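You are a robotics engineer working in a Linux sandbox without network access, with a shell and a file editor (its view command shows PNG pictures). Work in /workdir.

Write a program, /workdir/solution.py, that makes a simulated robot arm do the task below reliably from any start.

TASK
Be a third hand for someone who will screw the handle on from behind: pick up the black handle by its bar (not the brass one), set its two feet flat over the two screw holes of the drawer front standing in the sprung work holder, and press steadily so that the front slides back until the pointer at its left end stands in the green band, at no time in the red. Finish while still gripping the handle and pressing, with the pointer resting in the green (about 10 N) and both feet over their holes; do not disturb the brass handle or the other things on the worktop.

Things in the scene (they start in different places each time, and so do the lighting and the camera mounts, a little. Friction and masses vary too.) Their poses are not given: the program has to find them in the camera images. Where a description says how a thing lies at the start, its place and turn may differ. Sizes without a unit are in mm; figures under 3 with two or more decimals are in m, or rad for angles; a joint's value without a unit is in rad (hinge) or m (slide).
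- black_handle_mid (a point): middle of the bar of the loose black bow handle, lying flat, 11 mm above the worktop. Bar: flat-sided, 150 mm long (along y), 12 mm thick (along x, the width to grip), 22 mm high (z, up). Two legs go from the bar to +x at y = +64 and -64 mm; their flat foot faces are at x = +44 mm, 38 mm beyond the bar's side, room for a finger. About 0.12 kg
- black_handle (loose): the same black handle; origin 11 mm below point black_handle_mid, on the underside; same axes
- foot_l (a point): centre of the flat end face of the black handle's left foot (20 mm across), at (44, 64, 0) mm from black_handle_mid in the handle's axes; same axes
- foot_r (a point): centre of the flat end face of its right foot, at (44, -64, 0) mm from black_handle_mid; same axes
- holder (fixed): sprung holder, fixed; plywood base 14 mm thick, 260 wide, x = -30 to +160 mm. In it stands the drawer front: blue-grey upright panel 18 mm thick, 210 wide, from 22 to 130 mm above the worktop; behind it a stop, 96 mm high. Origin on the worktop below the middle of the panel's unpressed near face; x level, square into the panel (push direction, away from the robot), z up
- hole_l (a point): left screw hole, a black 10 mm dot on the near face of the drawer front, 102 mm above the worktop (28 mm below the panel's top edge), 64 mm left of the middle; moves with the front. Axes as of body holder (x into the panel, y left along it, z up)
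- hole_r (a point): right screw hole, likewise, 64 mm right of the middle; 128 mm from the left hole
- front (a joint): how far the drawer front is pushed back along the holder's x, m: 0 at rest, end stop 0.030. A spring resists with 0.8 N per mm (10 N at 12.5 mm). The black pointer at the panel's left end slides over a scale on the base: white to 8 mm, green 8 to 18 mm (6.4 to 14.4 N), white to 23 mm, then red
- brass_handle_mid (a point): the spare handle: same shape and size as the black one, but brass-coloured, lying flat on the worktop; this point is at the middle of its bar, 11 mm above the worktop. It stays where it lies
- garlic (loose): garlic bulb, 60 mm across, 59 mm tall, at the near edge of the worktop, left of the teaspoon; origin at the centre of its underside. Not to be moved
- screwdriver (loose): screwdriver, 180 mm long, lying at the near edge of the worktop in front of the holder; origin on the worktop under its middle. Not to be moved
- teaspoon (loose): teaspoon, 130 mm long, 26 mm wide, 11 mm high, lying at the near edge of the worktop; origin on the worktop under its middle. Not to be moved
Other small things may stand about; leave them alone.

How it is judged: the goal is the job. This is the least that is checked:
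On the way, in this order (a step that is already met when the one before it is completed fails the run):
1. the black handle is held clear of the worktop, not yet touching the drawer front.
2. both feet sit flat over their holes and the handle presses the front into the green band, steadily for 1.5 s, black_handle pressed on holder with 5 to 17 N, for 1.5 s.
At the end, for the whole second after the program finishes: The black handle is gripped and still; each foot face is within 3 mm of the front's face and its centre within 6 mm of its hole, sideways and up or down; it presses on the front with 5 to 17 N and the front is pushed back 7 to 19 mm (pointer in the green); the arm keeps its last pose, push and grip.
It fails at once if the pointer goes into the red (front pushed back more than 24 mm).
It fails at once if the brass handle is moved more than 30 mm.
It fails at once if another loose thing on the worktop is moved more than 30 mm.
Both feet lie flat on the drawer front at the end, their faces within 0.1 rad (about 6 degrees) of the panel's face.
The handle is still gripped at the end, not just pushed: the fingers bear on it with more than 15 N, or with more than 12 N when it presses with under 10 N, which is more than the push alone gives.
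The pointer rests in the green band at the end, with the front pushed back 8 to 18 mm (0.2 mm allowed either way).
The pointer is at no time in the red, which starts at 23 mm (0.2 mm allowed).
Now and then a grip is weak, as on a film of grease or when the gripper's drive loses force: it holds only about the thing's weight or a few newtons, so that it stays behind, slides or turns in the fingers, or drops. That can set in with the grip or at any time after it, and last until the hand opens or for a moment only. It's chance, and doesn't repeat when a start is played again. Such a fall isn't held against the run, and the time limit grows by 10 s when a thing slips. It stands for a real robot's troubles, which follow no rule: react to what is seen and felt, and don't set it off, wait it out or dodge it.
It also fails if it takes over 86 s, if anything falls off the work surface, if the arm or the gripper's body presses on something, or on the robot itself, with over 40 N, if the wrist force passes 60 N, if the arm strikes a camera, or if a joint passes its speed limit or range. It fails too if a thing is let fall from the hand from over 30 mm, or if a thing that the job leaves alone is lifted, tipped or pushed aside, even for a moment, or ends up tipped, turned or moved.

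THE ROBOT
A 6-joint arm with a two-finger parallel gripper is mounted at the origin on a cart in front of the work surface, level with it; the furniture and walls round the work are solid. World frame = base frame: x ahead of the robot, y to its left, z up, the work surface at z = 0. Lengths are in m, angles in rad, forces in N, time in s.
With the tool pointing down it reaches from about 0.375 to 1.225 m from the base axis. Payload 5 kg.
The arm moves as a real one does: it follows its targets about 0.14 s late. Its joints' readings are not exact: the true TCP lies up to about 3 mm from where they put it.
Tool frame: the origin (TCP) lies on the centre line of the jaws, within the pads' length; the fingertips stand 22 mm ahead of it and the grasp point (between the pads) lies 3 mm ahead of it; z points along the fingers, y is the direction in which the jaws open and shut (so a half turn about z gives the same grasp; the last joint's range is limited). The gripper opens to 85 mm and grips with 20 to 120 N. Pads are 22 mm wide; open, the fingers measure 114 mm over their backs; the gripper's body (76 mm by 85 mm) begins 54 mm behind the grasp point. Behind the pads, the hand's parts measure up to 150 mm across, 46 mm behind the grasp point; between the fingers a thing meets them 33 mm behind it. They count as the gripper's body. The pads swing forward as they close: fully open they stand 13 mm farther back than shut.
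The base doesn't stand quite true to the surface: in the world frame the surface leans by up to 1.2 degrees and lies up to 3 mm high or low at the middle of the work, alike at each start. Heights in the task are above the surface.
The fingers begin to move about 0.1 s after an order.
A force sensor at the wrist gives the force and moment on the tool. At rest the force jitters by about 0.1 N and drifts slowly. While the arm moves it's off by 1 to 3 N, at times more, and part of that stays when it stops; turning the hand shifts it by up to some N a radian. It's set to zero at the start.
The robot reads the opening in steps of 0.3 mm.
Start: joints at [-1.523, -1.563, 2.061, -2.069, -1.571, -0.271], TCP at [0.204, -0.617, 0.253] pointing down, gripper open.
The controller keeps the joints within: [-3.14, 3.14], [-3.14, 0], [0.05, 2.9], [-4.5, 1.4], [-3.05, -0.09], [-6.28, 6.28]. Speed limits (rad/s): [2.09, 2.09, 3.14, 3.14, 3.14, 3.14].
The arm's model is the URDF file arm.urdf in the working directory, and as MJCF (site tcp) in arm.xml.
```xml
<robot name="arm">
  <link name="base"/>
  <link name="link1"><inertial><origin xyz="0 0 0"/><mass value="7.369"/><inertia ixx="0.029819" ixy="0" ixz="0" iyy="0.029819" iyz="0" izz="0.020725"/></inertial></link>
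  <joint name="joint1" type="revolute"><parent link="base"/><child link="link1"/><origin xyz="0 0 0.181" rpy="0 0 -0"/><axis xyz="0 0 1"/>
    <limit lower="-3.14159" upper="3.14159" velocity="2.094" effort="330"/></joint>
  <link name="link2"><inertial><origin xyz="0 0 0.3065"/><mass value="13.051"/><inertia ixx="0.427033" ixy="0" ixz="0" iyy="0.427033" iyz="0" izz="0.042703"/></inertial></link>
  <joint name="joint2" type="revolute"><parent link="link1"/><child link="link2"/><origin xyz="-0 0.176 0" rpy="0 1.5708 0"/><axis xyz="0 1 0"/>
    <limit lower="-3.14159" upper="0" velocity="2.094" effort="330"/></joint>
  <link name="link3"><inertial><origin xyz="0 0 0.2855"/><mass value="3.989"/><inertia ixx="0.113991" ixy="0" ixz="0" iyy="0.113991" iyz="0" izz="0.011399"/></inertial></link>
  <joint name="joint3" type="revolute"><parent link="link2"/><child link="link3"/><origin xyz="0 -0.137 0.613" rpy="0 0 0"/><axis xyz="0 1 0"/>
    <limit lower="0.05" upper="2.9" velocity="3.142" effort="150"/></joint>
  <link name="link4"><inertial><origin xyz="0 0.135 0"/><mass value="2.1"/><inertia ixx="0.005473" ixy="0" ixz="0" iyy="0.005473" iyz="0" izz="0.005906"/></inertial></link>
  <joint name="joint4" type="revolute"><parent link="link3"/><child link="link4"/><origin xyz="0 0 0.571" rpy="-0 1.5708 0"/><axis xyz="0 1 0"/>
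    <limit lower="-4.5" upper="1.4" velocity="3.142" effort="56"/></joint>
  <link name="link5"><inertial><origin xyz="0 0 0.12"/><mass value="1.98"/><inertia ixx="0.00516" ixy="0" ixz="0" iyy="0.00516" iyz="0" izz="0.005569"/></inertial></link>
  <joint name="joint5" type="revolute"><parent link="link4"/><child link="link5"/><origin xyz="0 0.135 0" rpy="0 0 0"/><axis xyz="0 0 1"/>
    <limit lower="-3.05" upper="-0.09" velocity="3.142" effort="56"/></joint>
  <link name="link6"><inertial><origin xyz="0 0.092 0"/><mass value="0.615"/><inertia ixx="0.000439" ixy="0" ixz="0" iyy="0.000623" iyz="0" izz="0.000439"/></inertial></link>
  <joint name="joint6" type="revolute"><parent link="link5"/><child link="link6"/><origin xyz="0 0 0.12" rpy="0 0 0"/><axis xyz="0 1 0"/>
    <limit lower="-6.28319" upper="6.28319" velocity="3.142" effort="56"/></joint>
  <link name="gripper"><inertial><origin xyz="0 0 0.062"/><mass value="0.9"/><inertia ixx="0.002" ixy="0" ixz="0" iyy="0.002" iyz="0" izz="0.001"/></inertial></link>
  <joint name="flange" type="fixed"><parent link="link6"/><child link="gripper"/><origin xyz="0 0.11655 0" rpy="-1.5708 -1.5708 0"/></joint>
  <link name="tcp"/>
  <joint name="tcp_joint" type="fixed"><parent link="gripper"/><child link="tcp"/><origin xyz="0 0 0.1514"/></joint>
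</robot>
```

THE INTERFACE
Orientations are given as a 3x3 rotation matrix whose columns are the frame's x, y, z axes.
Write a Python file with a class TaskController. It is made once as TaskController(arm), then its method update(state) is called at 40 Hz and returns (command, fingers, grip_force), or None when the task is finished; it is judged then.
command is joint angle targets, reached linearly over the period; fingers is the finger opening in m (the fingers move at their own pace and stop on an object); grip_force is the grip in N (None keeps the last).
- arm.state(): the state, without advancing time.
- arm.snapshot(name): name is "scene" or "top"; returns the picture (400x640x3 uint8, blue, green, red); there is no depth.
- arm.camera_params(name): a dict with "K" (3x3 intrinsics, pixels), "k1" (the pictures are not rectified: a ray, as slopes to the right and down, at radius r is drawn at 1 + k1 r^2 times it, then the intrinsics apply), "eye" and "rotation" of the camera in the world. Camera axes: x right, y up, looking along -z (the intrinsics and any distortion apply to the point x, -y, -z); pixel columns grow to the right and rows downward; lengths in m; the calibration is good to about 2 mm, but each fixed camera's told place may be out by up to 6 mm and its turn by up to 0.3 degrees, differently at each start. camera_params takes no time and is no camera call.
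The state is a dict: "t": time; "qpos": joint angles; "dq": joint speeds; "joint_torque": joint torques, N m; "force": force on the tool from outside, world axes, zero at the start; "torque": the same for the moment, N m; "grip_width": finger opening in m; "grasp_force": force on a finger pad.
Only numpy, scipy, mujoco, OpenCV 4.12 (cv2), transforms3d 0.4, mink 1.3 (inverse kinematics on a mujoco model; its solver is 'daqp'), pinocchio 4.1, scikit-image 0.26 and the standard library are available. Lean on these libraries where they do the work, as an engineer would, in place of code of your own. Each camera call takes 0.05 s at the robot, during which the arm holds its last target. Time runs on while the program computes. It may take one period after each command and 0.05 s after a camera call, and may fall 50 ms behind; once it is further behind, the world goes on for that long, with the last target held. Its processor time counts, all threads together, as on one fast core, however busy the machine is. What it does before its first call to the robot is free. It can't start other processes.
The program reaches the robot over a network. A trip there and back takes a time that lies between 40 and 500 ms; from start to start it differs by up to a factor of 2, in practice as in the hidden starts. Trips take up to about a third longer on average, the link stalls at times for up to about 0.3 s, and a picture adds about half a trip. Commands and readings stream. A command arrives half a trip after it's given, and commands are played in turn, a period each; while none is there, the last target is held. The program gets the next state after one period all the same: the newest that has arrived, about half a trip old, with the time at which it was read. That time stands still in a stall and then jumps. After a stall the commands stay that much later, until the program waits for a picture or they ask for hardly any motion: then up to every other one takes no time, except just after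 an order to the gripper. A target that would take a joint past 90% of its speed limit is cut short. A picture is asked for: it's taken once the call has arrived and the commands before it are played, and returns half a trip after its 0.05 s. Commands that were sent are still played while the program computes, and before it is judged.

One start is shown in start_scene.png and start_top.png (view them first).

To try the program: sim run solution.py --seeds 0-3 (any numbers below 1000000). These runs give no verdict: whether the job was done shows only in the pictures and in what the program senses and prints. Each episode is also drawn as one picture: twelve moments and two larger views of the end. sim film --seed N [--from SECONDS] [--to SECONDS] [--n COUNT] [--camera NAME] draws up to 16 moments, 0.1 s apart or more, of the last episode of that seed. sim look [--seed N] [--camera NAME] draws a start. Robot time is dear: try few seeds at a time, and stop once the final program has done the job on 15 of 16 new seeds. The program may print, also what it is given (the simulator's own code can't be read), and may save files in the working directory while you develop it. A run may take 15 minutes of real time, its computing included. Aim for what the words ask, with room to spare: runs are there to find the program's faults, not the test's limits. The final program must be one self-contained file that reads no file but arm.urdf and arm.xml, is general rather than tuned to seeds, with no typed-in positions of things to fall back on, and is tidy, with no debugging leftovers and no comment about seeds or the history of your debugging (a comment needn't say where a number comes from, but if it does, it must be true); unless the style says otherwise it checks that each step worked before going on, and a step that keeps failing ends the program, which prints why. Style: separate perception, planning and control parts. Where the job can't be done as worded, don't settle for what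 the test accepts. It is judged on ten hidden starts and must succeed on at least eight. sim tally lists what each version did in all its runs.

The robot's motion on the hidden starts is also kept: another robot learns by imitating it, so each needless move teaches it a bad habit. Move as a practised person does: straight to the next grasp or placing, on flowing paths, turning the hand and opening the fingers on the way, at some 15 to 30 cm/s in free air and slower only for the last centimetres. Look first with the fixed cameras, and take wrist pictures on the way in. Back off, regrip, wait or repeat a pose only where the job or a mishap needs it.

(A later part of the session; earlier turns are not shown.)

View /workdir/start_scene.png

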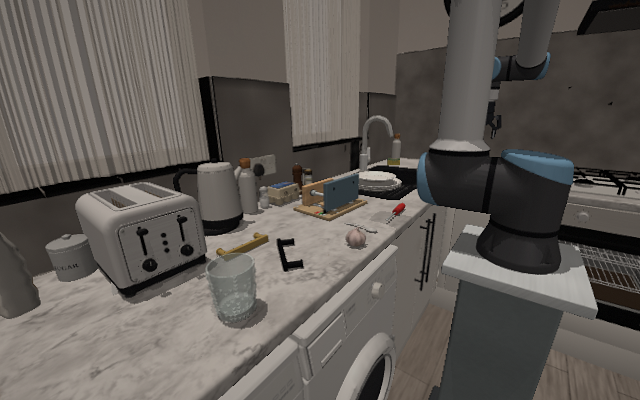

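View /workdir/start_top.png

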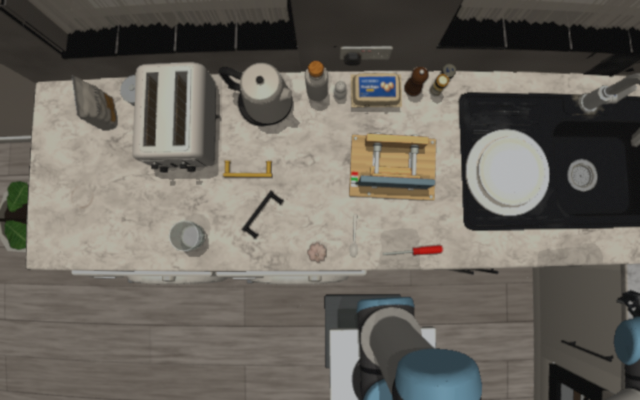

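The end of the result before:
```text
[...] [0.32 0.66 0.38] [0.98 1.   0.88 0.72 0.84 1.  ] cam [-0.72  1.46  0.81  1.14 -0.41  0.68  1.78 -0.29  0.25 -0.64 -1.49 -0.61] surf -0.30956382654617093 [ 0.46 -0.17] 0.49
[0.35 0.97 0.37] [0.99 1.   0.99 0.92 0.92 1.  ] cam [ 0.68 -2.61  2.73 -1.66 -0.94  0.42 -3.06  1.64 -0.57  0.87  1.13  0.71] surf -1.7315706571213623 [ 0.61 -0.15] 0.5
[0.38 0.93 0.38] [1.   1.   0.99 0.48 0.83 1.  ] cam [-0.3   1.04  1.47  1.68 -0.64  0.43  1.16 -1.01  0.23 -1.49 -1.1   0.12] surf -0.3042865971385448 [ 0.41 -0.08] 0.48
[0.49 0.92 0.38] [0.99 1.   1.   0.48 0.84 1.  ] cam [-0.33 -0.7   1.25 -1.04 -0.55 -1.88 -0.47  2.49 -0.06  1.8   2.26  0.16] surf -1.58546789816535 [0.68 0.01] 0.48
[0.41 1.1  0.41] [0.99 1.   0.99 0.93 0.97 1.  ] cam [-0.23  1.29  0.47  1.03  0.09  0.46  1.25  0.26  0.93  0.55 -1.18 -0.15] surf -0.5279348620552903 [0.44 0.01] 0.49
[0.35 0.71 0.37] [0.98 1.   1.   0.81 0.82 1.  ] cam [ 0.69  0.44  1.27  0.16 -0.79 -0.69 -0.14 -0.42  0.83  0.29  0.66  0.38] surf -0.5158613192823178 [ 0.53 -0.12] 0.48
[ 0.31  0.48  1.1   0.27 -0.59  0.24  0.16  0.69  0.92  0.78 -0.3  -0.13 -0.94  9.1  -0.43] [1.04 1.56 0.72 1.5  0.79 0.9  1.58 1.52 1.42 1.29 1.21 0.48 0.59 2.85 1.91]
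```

```bash
cd /workdir; cat > parts/c_plan.py <<'E'


# ------------------------------------------------------------------------------------ planning

CRUISE, TURN_RATE = 0.28, 1.7
NEAREST_REACH = 0.38
FINGERTIP = 0.022
GRIP_HEIGHT = 0.016     # of the TCP above the bar's middle, which keeps the fingertips 5 mm off the worktop
STANDOFF = 0.028        # of the feet from the panel while they are lined up
LOW_THINGS = 0.062      # height of the small things lying on the worktop


class Kinematics:
    def __init__(self):
        beside = Path(globals().get("__file__", ".")).with_suffix("").parent / "arm.xml"
        model = mujoco.MjModel.from_xml_path(str(beside if beside.exists() else "arm.xml"))
        self.config = mink.Configuration(model)
        self.task = mink.FrameTask("tcp", "site", position_cost=1.0, orientation_cost=0.5)

    def tool(self, q):
        self.config.update(q)
        return self.config.get_transform_frame_to_world("tcp", "site").as_matrix()

    def joints(self, tool, near):
        self.config.update(near)
        self.task.set_target(mink.SE3.from_matrix(tool))
        for _ in range(2):
            self.config.integrate_inplace(mink.solve_ik(self.config, [self.task], 1.0, "daqp", damping=1e-8), 1.0)
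        return self.config.q


def wrapped(angle):
    return (angle + np.pi) % (2 * np.pi) - np.pi


def ease(u):
    u = np.clip(u, 0, 1)
    return u * u * (3 - 2 * u)


class Route:
    """A tool path: a spline shaped by via points, along which the hand turns over a given share of the way."""

    def __init__(self, start, vias, goal, turning=(0.0, 1.0), samples=120):
        knots = np.array([start[:3, 3], *vias, goal[:3, 3]])
        degree = min(3, len(knots) - 1)
        spline = BSpline(np.r_[[0] * degree, np.linspace(0, 1, len(knots) - degree + 1), [1] * degree], knots, degree)
        self.start, self.points = start, spline(np.linspace(0, 1, samples))
        self.distance = np.r_[0, np.cumsum(np.linalg.norm(np.diff(self.points, axis=0), axis=1) + 1e-9)]
        self.turn = turn_of(goal @ inverse(start))
        self.turned = ease((self.distance / self.distance[-1] - turning[0]) / (turning[1] - turning[0]))

    def _poses(self, points, turned):
        poses = np.tile(self.start, (len(points), 1, 1))
        poses[:, :3, :3] = Rotation.from_rotvec(turned[:, None] * self.turn).as_matrix() @ self.start[:3, :3]
        poses[:, :3, 3] = points
        return poses

    def poses(self):
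        return self._poses(self.points, self.turned)

    def times(self, leaving=CRUISE, arriving=CRUISE):
        """When each point is passed, with the speed tapering to the given values at the ends."""
        gone, left = self.distance[1:], self.distance[-1] - self.distance[1:]
        speed = np.minimum(CRUISE, np.minimum(leaving + 4 * gone, arriving + 3 * left))
        steps = np.maximum(np.diff(self.distance) / speed, np.diff(self.turned) * np.linalg.norm(self.turn) / TURN_RATE)
        return np.r_[0, np.cumsum(steps)]

    def timed(self, leaving=CRUISE, arriving=CRUISE, blend=0.4):
        """One pose per period, starting and stopping smoothly over the blend time."""
        times = self.times(leaving, arriving)
        ticks = np.arange(-blend, times[-1] + blend + PERIOD, PERIOD)
        window = np.hanning(round(blend / PERIOD) + 1)
        track = np.transpose([np.convolve(np.interp(ticks, times, column), window / window.sum(), "valid")
                              for column in np.c_[self.points, self.turned].T])
        return self._poses(track[1:, :3], track[1:, 3])


def box_distance(points, low, high):
    return np.linalg.norm(np.maximum(np.maximum(low - points, points - high), 0), axis=-1)


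def hand_points(opening):
    """Points on the outside of the fingers and the hand, in the tool frame."""
    finger, knuckle = opening / 2 + 0.015, 0.055 + 0.02 * opening / 0.085
    return np.vstack([box((-0.011, -finger, 0), (0.011, finger, FINGERTIP)),
                      box((-0.02, -knuckle, -0.07), (0.02, knuckle, -0.04)),
                      box((-0.038, -0.043, -0.13), (0.038, 0.043, -0.05))])


HANDLE_POINTS = np.array([(x, y, z) for z in (-0.011, 0.011) for x, y in
                          [(-0.006, y) for y in np.linspace(-0.075, 0.075, 7)] +
                          list(product((0.02, FOOT_X), (-0.074, -0.054, 0.054, 0.074)))])


class Planner:
    """Chooses grasps and routes among the things that perception has found."""

    def __init__(self, world):
        self.world = world

    def _holder_gap(self, poses, body):
        """Least distance from points carried by the tool to the holder's upright parts, for each pose."""
        local = inverse(self.world.holder) @ poses
        points = body @ local[:, :3, :3].transpose(0, 2, 1) + local[:, None, :3, 3]
        return np.minimum(box_distance(points, *PANEL), box_distance(points, (0, -0.1, 0), STOP.max(0))).min(1)

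    def _quickest_clear(self, routes, body):
        """The quickest route that stays in reach and clear of the holder, or else the one that comes nearest to it."""
        def cost(route):
            gaps = self._holder_gap(route.poses()[::2], body)
            radii = np.linalg.norm(route.points[:, :2], axis=1)
            short = (max(0, min(0.025, gaps[0] - 0.003, gaps[-1] - 0.003) - gaps.min()) +
                     max(0, min(NEAREST_REACH, radii[0], radii[-1]) - radii.min()))
            return route.times()[-1] + 1000 * short
        return min(routes, key=cost)

    def grasp(self, tool):
        """Tool pose over the bar's middle, whichever way round is the lesser turn, and the opening to come with."""
        options = [self.world.black @ flat_pose(0, 0, side * np.pi / 2, GRIP_HEIGHT) @ pose(turn=(np.pi, 0, 0))
                   for side in (1, -1)]
        grasp = min(options, key=lambda option: np.linalg.norm(turn_of(option @ inverse(tool))))
        brass = apply(inverse(grasp) @ self.world.brass, HANDLE_POINTS)
        room = np.abs(brass[np.abs(brass[:, 0]) < 0.03, 1]).min(initial=1.0)
        return grasp, float(np.clip(2 * (room - 0.025), 0.034, 0.050))

    def reach(self, tool, grasp, opening):
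        """Over everything on the worktop, then down onto the bar."""
        start, goal, up = tool[:3, 3], grasp[:3, 3], -grasp[:3, 2]
        routes = []
        for height, bow in product((0.14, 0.18, 0.22, 0.26), (0.0, 0.05, 0.10, 0.15)):
            middle = (start + goal) / 2
            middle[:2] *= 1 + bow / np.linalg.norm(middle[:2])
            middle[2] = max(start[2], goal[2] + height)
            routes.append(Route(tool, [middle, goal + height * up, goal + 0.08 * up], grasp, (0.0, 0.8)))
        return self._quickest_clear(routes, hand_points(opening))

    def before_holes(self, in_hand, depth):
        """Tool pose that puts the feet at the holes, at a depth beyond the unpressed face."""
        return self.world.holder @ pose((depth - FOOT_X, 0, HOLE_Z)) @ inverse(in_hand)

    def carry(self, tool, in_hand):
        """Up out of the small things, then round the panel's end to the front of the holes."""
        goal = self.before_holes(in_hand, -STANDOFF)
        start, (ahead, left, up) = tool[:3, 3], self.world.holder[:3, :3].T
        routes = []
        for rise, out, side, turned_by in product((0.0, 0.04, 0.08, 0.12), (0.0, 0.03, 0.06), (0.03, 0.12), (0.8, 1.0)):
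            top = goal[2, 3] - start[2] + 0.025 + rise
            vias = [start + 0.6 * top * up, start + top * up, goal[:3, 3] - out * ahead + side * left + rise * up]
            routes.append(Route(tool, vias, goal, (0.2, turned_by)))
        return self._quickest_clear(routes, np.vstack([hand_points(0.012), apply(in_hand, HANDLE_POINTS)]))
E
cat > parts/d_try.py <<'E'

class TaskController:
    def __init__(self, arm):
        self.arm=arm; self.kin=Kinematics()
        self.world=Perception({n:arm.camera_params(n) for n in Perception.CAMERAS}); self.planner=Planner(self.world)
        self.opening=.085; self.steps=self._job(); self.q=None
    def update(self,state):
        self.state=state
        if self.q is None: self.q=np.array(state['qpos']); self.tool=self.kin.tool(self.q)
        try: next(self.steps)
        except StopIteration: return None
        return self.q,self.opening,70.
    def _pictures(self): return [self.arm.snapshot(n).astype(np.float32) for n in Perception.CAMERAS]
    def _follow(self,poses):
        for T in poses:
            self.tool=T; self.q=self.kin.joints(T,self.q); yield
    def _hold(self,s):
        for _ in range(round(s/PERIOD)): yield
    def _job(self):
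        self.world.survey(self._pictures())
        g,self.opening=self.planner.grasp(self.tool)
        yield from self._follow(self.planner.reach(self.tool,g,self.opening).timed(arriving=.05))
        self.opening=0.
        yield from self._hold(1.2)
        self.in_hand=ih=inverse(g)@self.world.black
        yield from self._follow(self.planner.carry(self.tool,ih).timed(leaving=.08,arriving=.08))
        yield from self._hold(.3)
        self._pictures()
        yield from self._hold(.3)
        yield from self._follow(Route(self.tool,[],self.planner.before_holes(ih,.011)).timed(.02,.005))
        yield from self._hold(1)
        self._pictures()
        yield from self._hold(.5)
E
cat > parts/z_dev.py <<'E'

import pickle as _pk, os as _os, time as _tm
class _Arm:
    def __init__(s,arm,log): s.a,s.log=arm,log
    def camera_params(s,n): p=s.a.camera_params(n); s.log[n]=p; return p
    def state(s): return s.a.state()
    def snapshot(s,n):
        im=s.a.snapshot(n); s.log['pics'].append((n,im,len(s.log['st']),s.c.tool.copy(),getattr(s.c,'in_hand',None))); return im
_Base=TaskController
class TaskController(_Base):
    def __init__(s,arm):
        s.log={'pics':[],'st':[],'cmd':[]}; a=_Arm(arm,s.log); a.c=s; super().__init__(a)
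    def update(s,st):
        s.log['st'].append(st)
        try: r=super().update(st)
        except Exception:
            import traceback; print(traceback.format_exc()); r=None
        if r is None:
            _os.makedirs('logs',exist_ok=True); n='%x'%(int(abs(s.log['top']['eye'][0])*1e9)%0xfffff); print('log',n)
            s.log['holder']=s.world.holder
            _pk.dump(s.log,open('logs/%s.pkl'%n,'wb'))
        else: s.log['cmd'].append((s.tool.copy(),r[1],np.array(r[0])))
        return r
E
cat parts/a_head.py parts/b_perc.py parts/c_plan.py parts/d_try.py parts/z_dev.py > dev.py; sim run dev.py --seeds 0-3
```

```text
seed 0: ran (17.73 s, 0.58 s of it while the program computed)
  peaks (forces smoothed over 0.04 s; joint_speed as a share of its limit): {'wrist_N': 10.68, 'joint_speed': 0.4}
  printed:
    log 6616f
seed 1: ran (18.22 s, 0.58 s of it while the program computed)
  peaks (forces smoothed over 0.04 s; joint_speed as a share of its limit): {'wrist_N': 10.49, 'joint_speed': 0.47}
  printed:
    log 2c8c2
seed 2: ran (17.66 s, 0.61 s of it while the program computed)
  peaks (forces smoothed over 0.04 s; joint_speed as a share of its limit): {'wrist_N': 11.04, 'joint_speed': 0.69}
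  printed:
    log 27748
seed 3: ran (17.48 s, 0.57 s of it while the program computed)
  peaks (forces smoothed over 0.04 s; joint_speed as a share of its limit): {'wrist_N': 10.38, 'joint_speed': 0.38}
  printed:
    log af67f
seed 0 drawn, picture: /workdir/pics/film_16_0.png
seed 1 drawn, picture: /workdir/pics/film_16_1.png
seed 2 drawn, picture: /workdir/pics/film_16_2.png
seed 3 drawn, picture: /workdir/pics/film_16_3.png
4 run
```

View /workdir/pics/film_16_1.png

```bash
cd /workdir; cat > lib.py <<'E'
import pickle,glob,time,sys,os
exec(''.join(open('parts/'+f).read() for f in ('a_head.py','b_perc.py','c_plan.py')))
np.set_printoptions(suppress=True,linewidth=200,precision=2)
def load(n): return pickle.load(open('logs/%s.pkl'%n,'rb'))
def crop(img,c,box,S,gamma=.7):
    o=np.round(c-np.array(box)/2).astype(int)
    im=cv2.resize(img[o[1]:o[1]+box[1],o[0]:o[0]+box[0]],None,fx=S,fy=S,interpolation=cv2.INTER_NEAREST)
    return (255*(im/255.)**gamma).astype(np.uint8),o
E
cat > v4.py <<'E'
from lib import *
rows=[]
for n in sys.argv[1:]:
    L=load(n); r=[]
    for name,im,i,tool,ih in L['pics'][2:6]:
        c=Camera.from_params(L[name]).project(apply(L['holder'],[-.03,0,.1]))
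        r.append(crop(im,c,(96,80) if name=='top' else (80,80),6)[0])
    rows.append(np.hstack(r))
cv2.imwrite('v.png',np.vstack(rows))
E
python v4.py 6616f 2c8c2 27748 af67f; python -c "import matplotlib"
```

View /workdir/v.png

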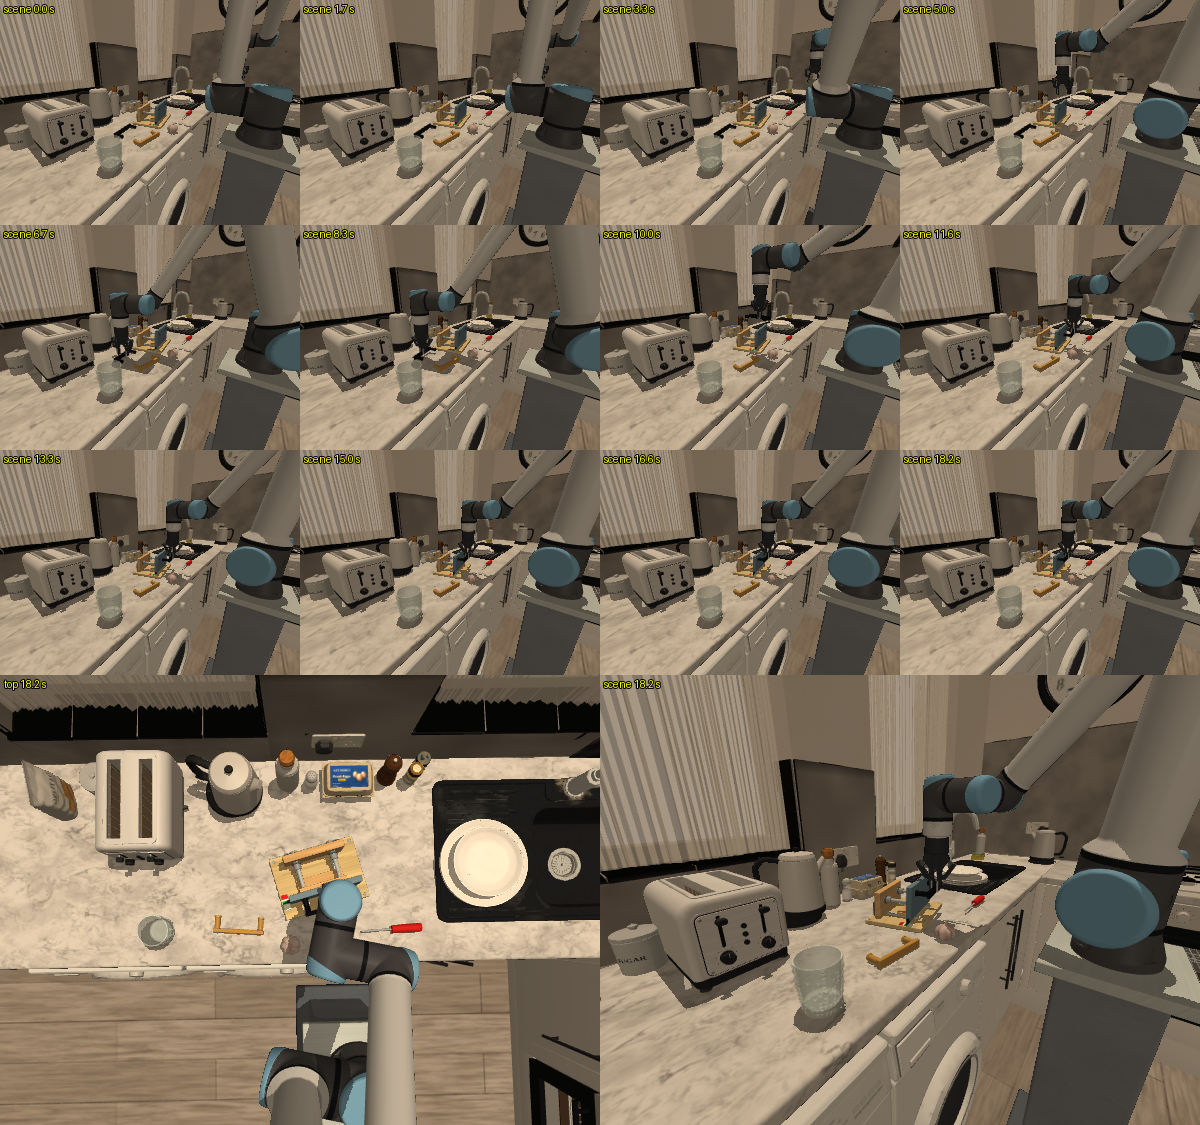

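```text
Traceback (most recent call last):
  File "<string>", line 1, in <module>
    import matplotlib
ModuleNotFoundError: No module named 'matplotlib'
```

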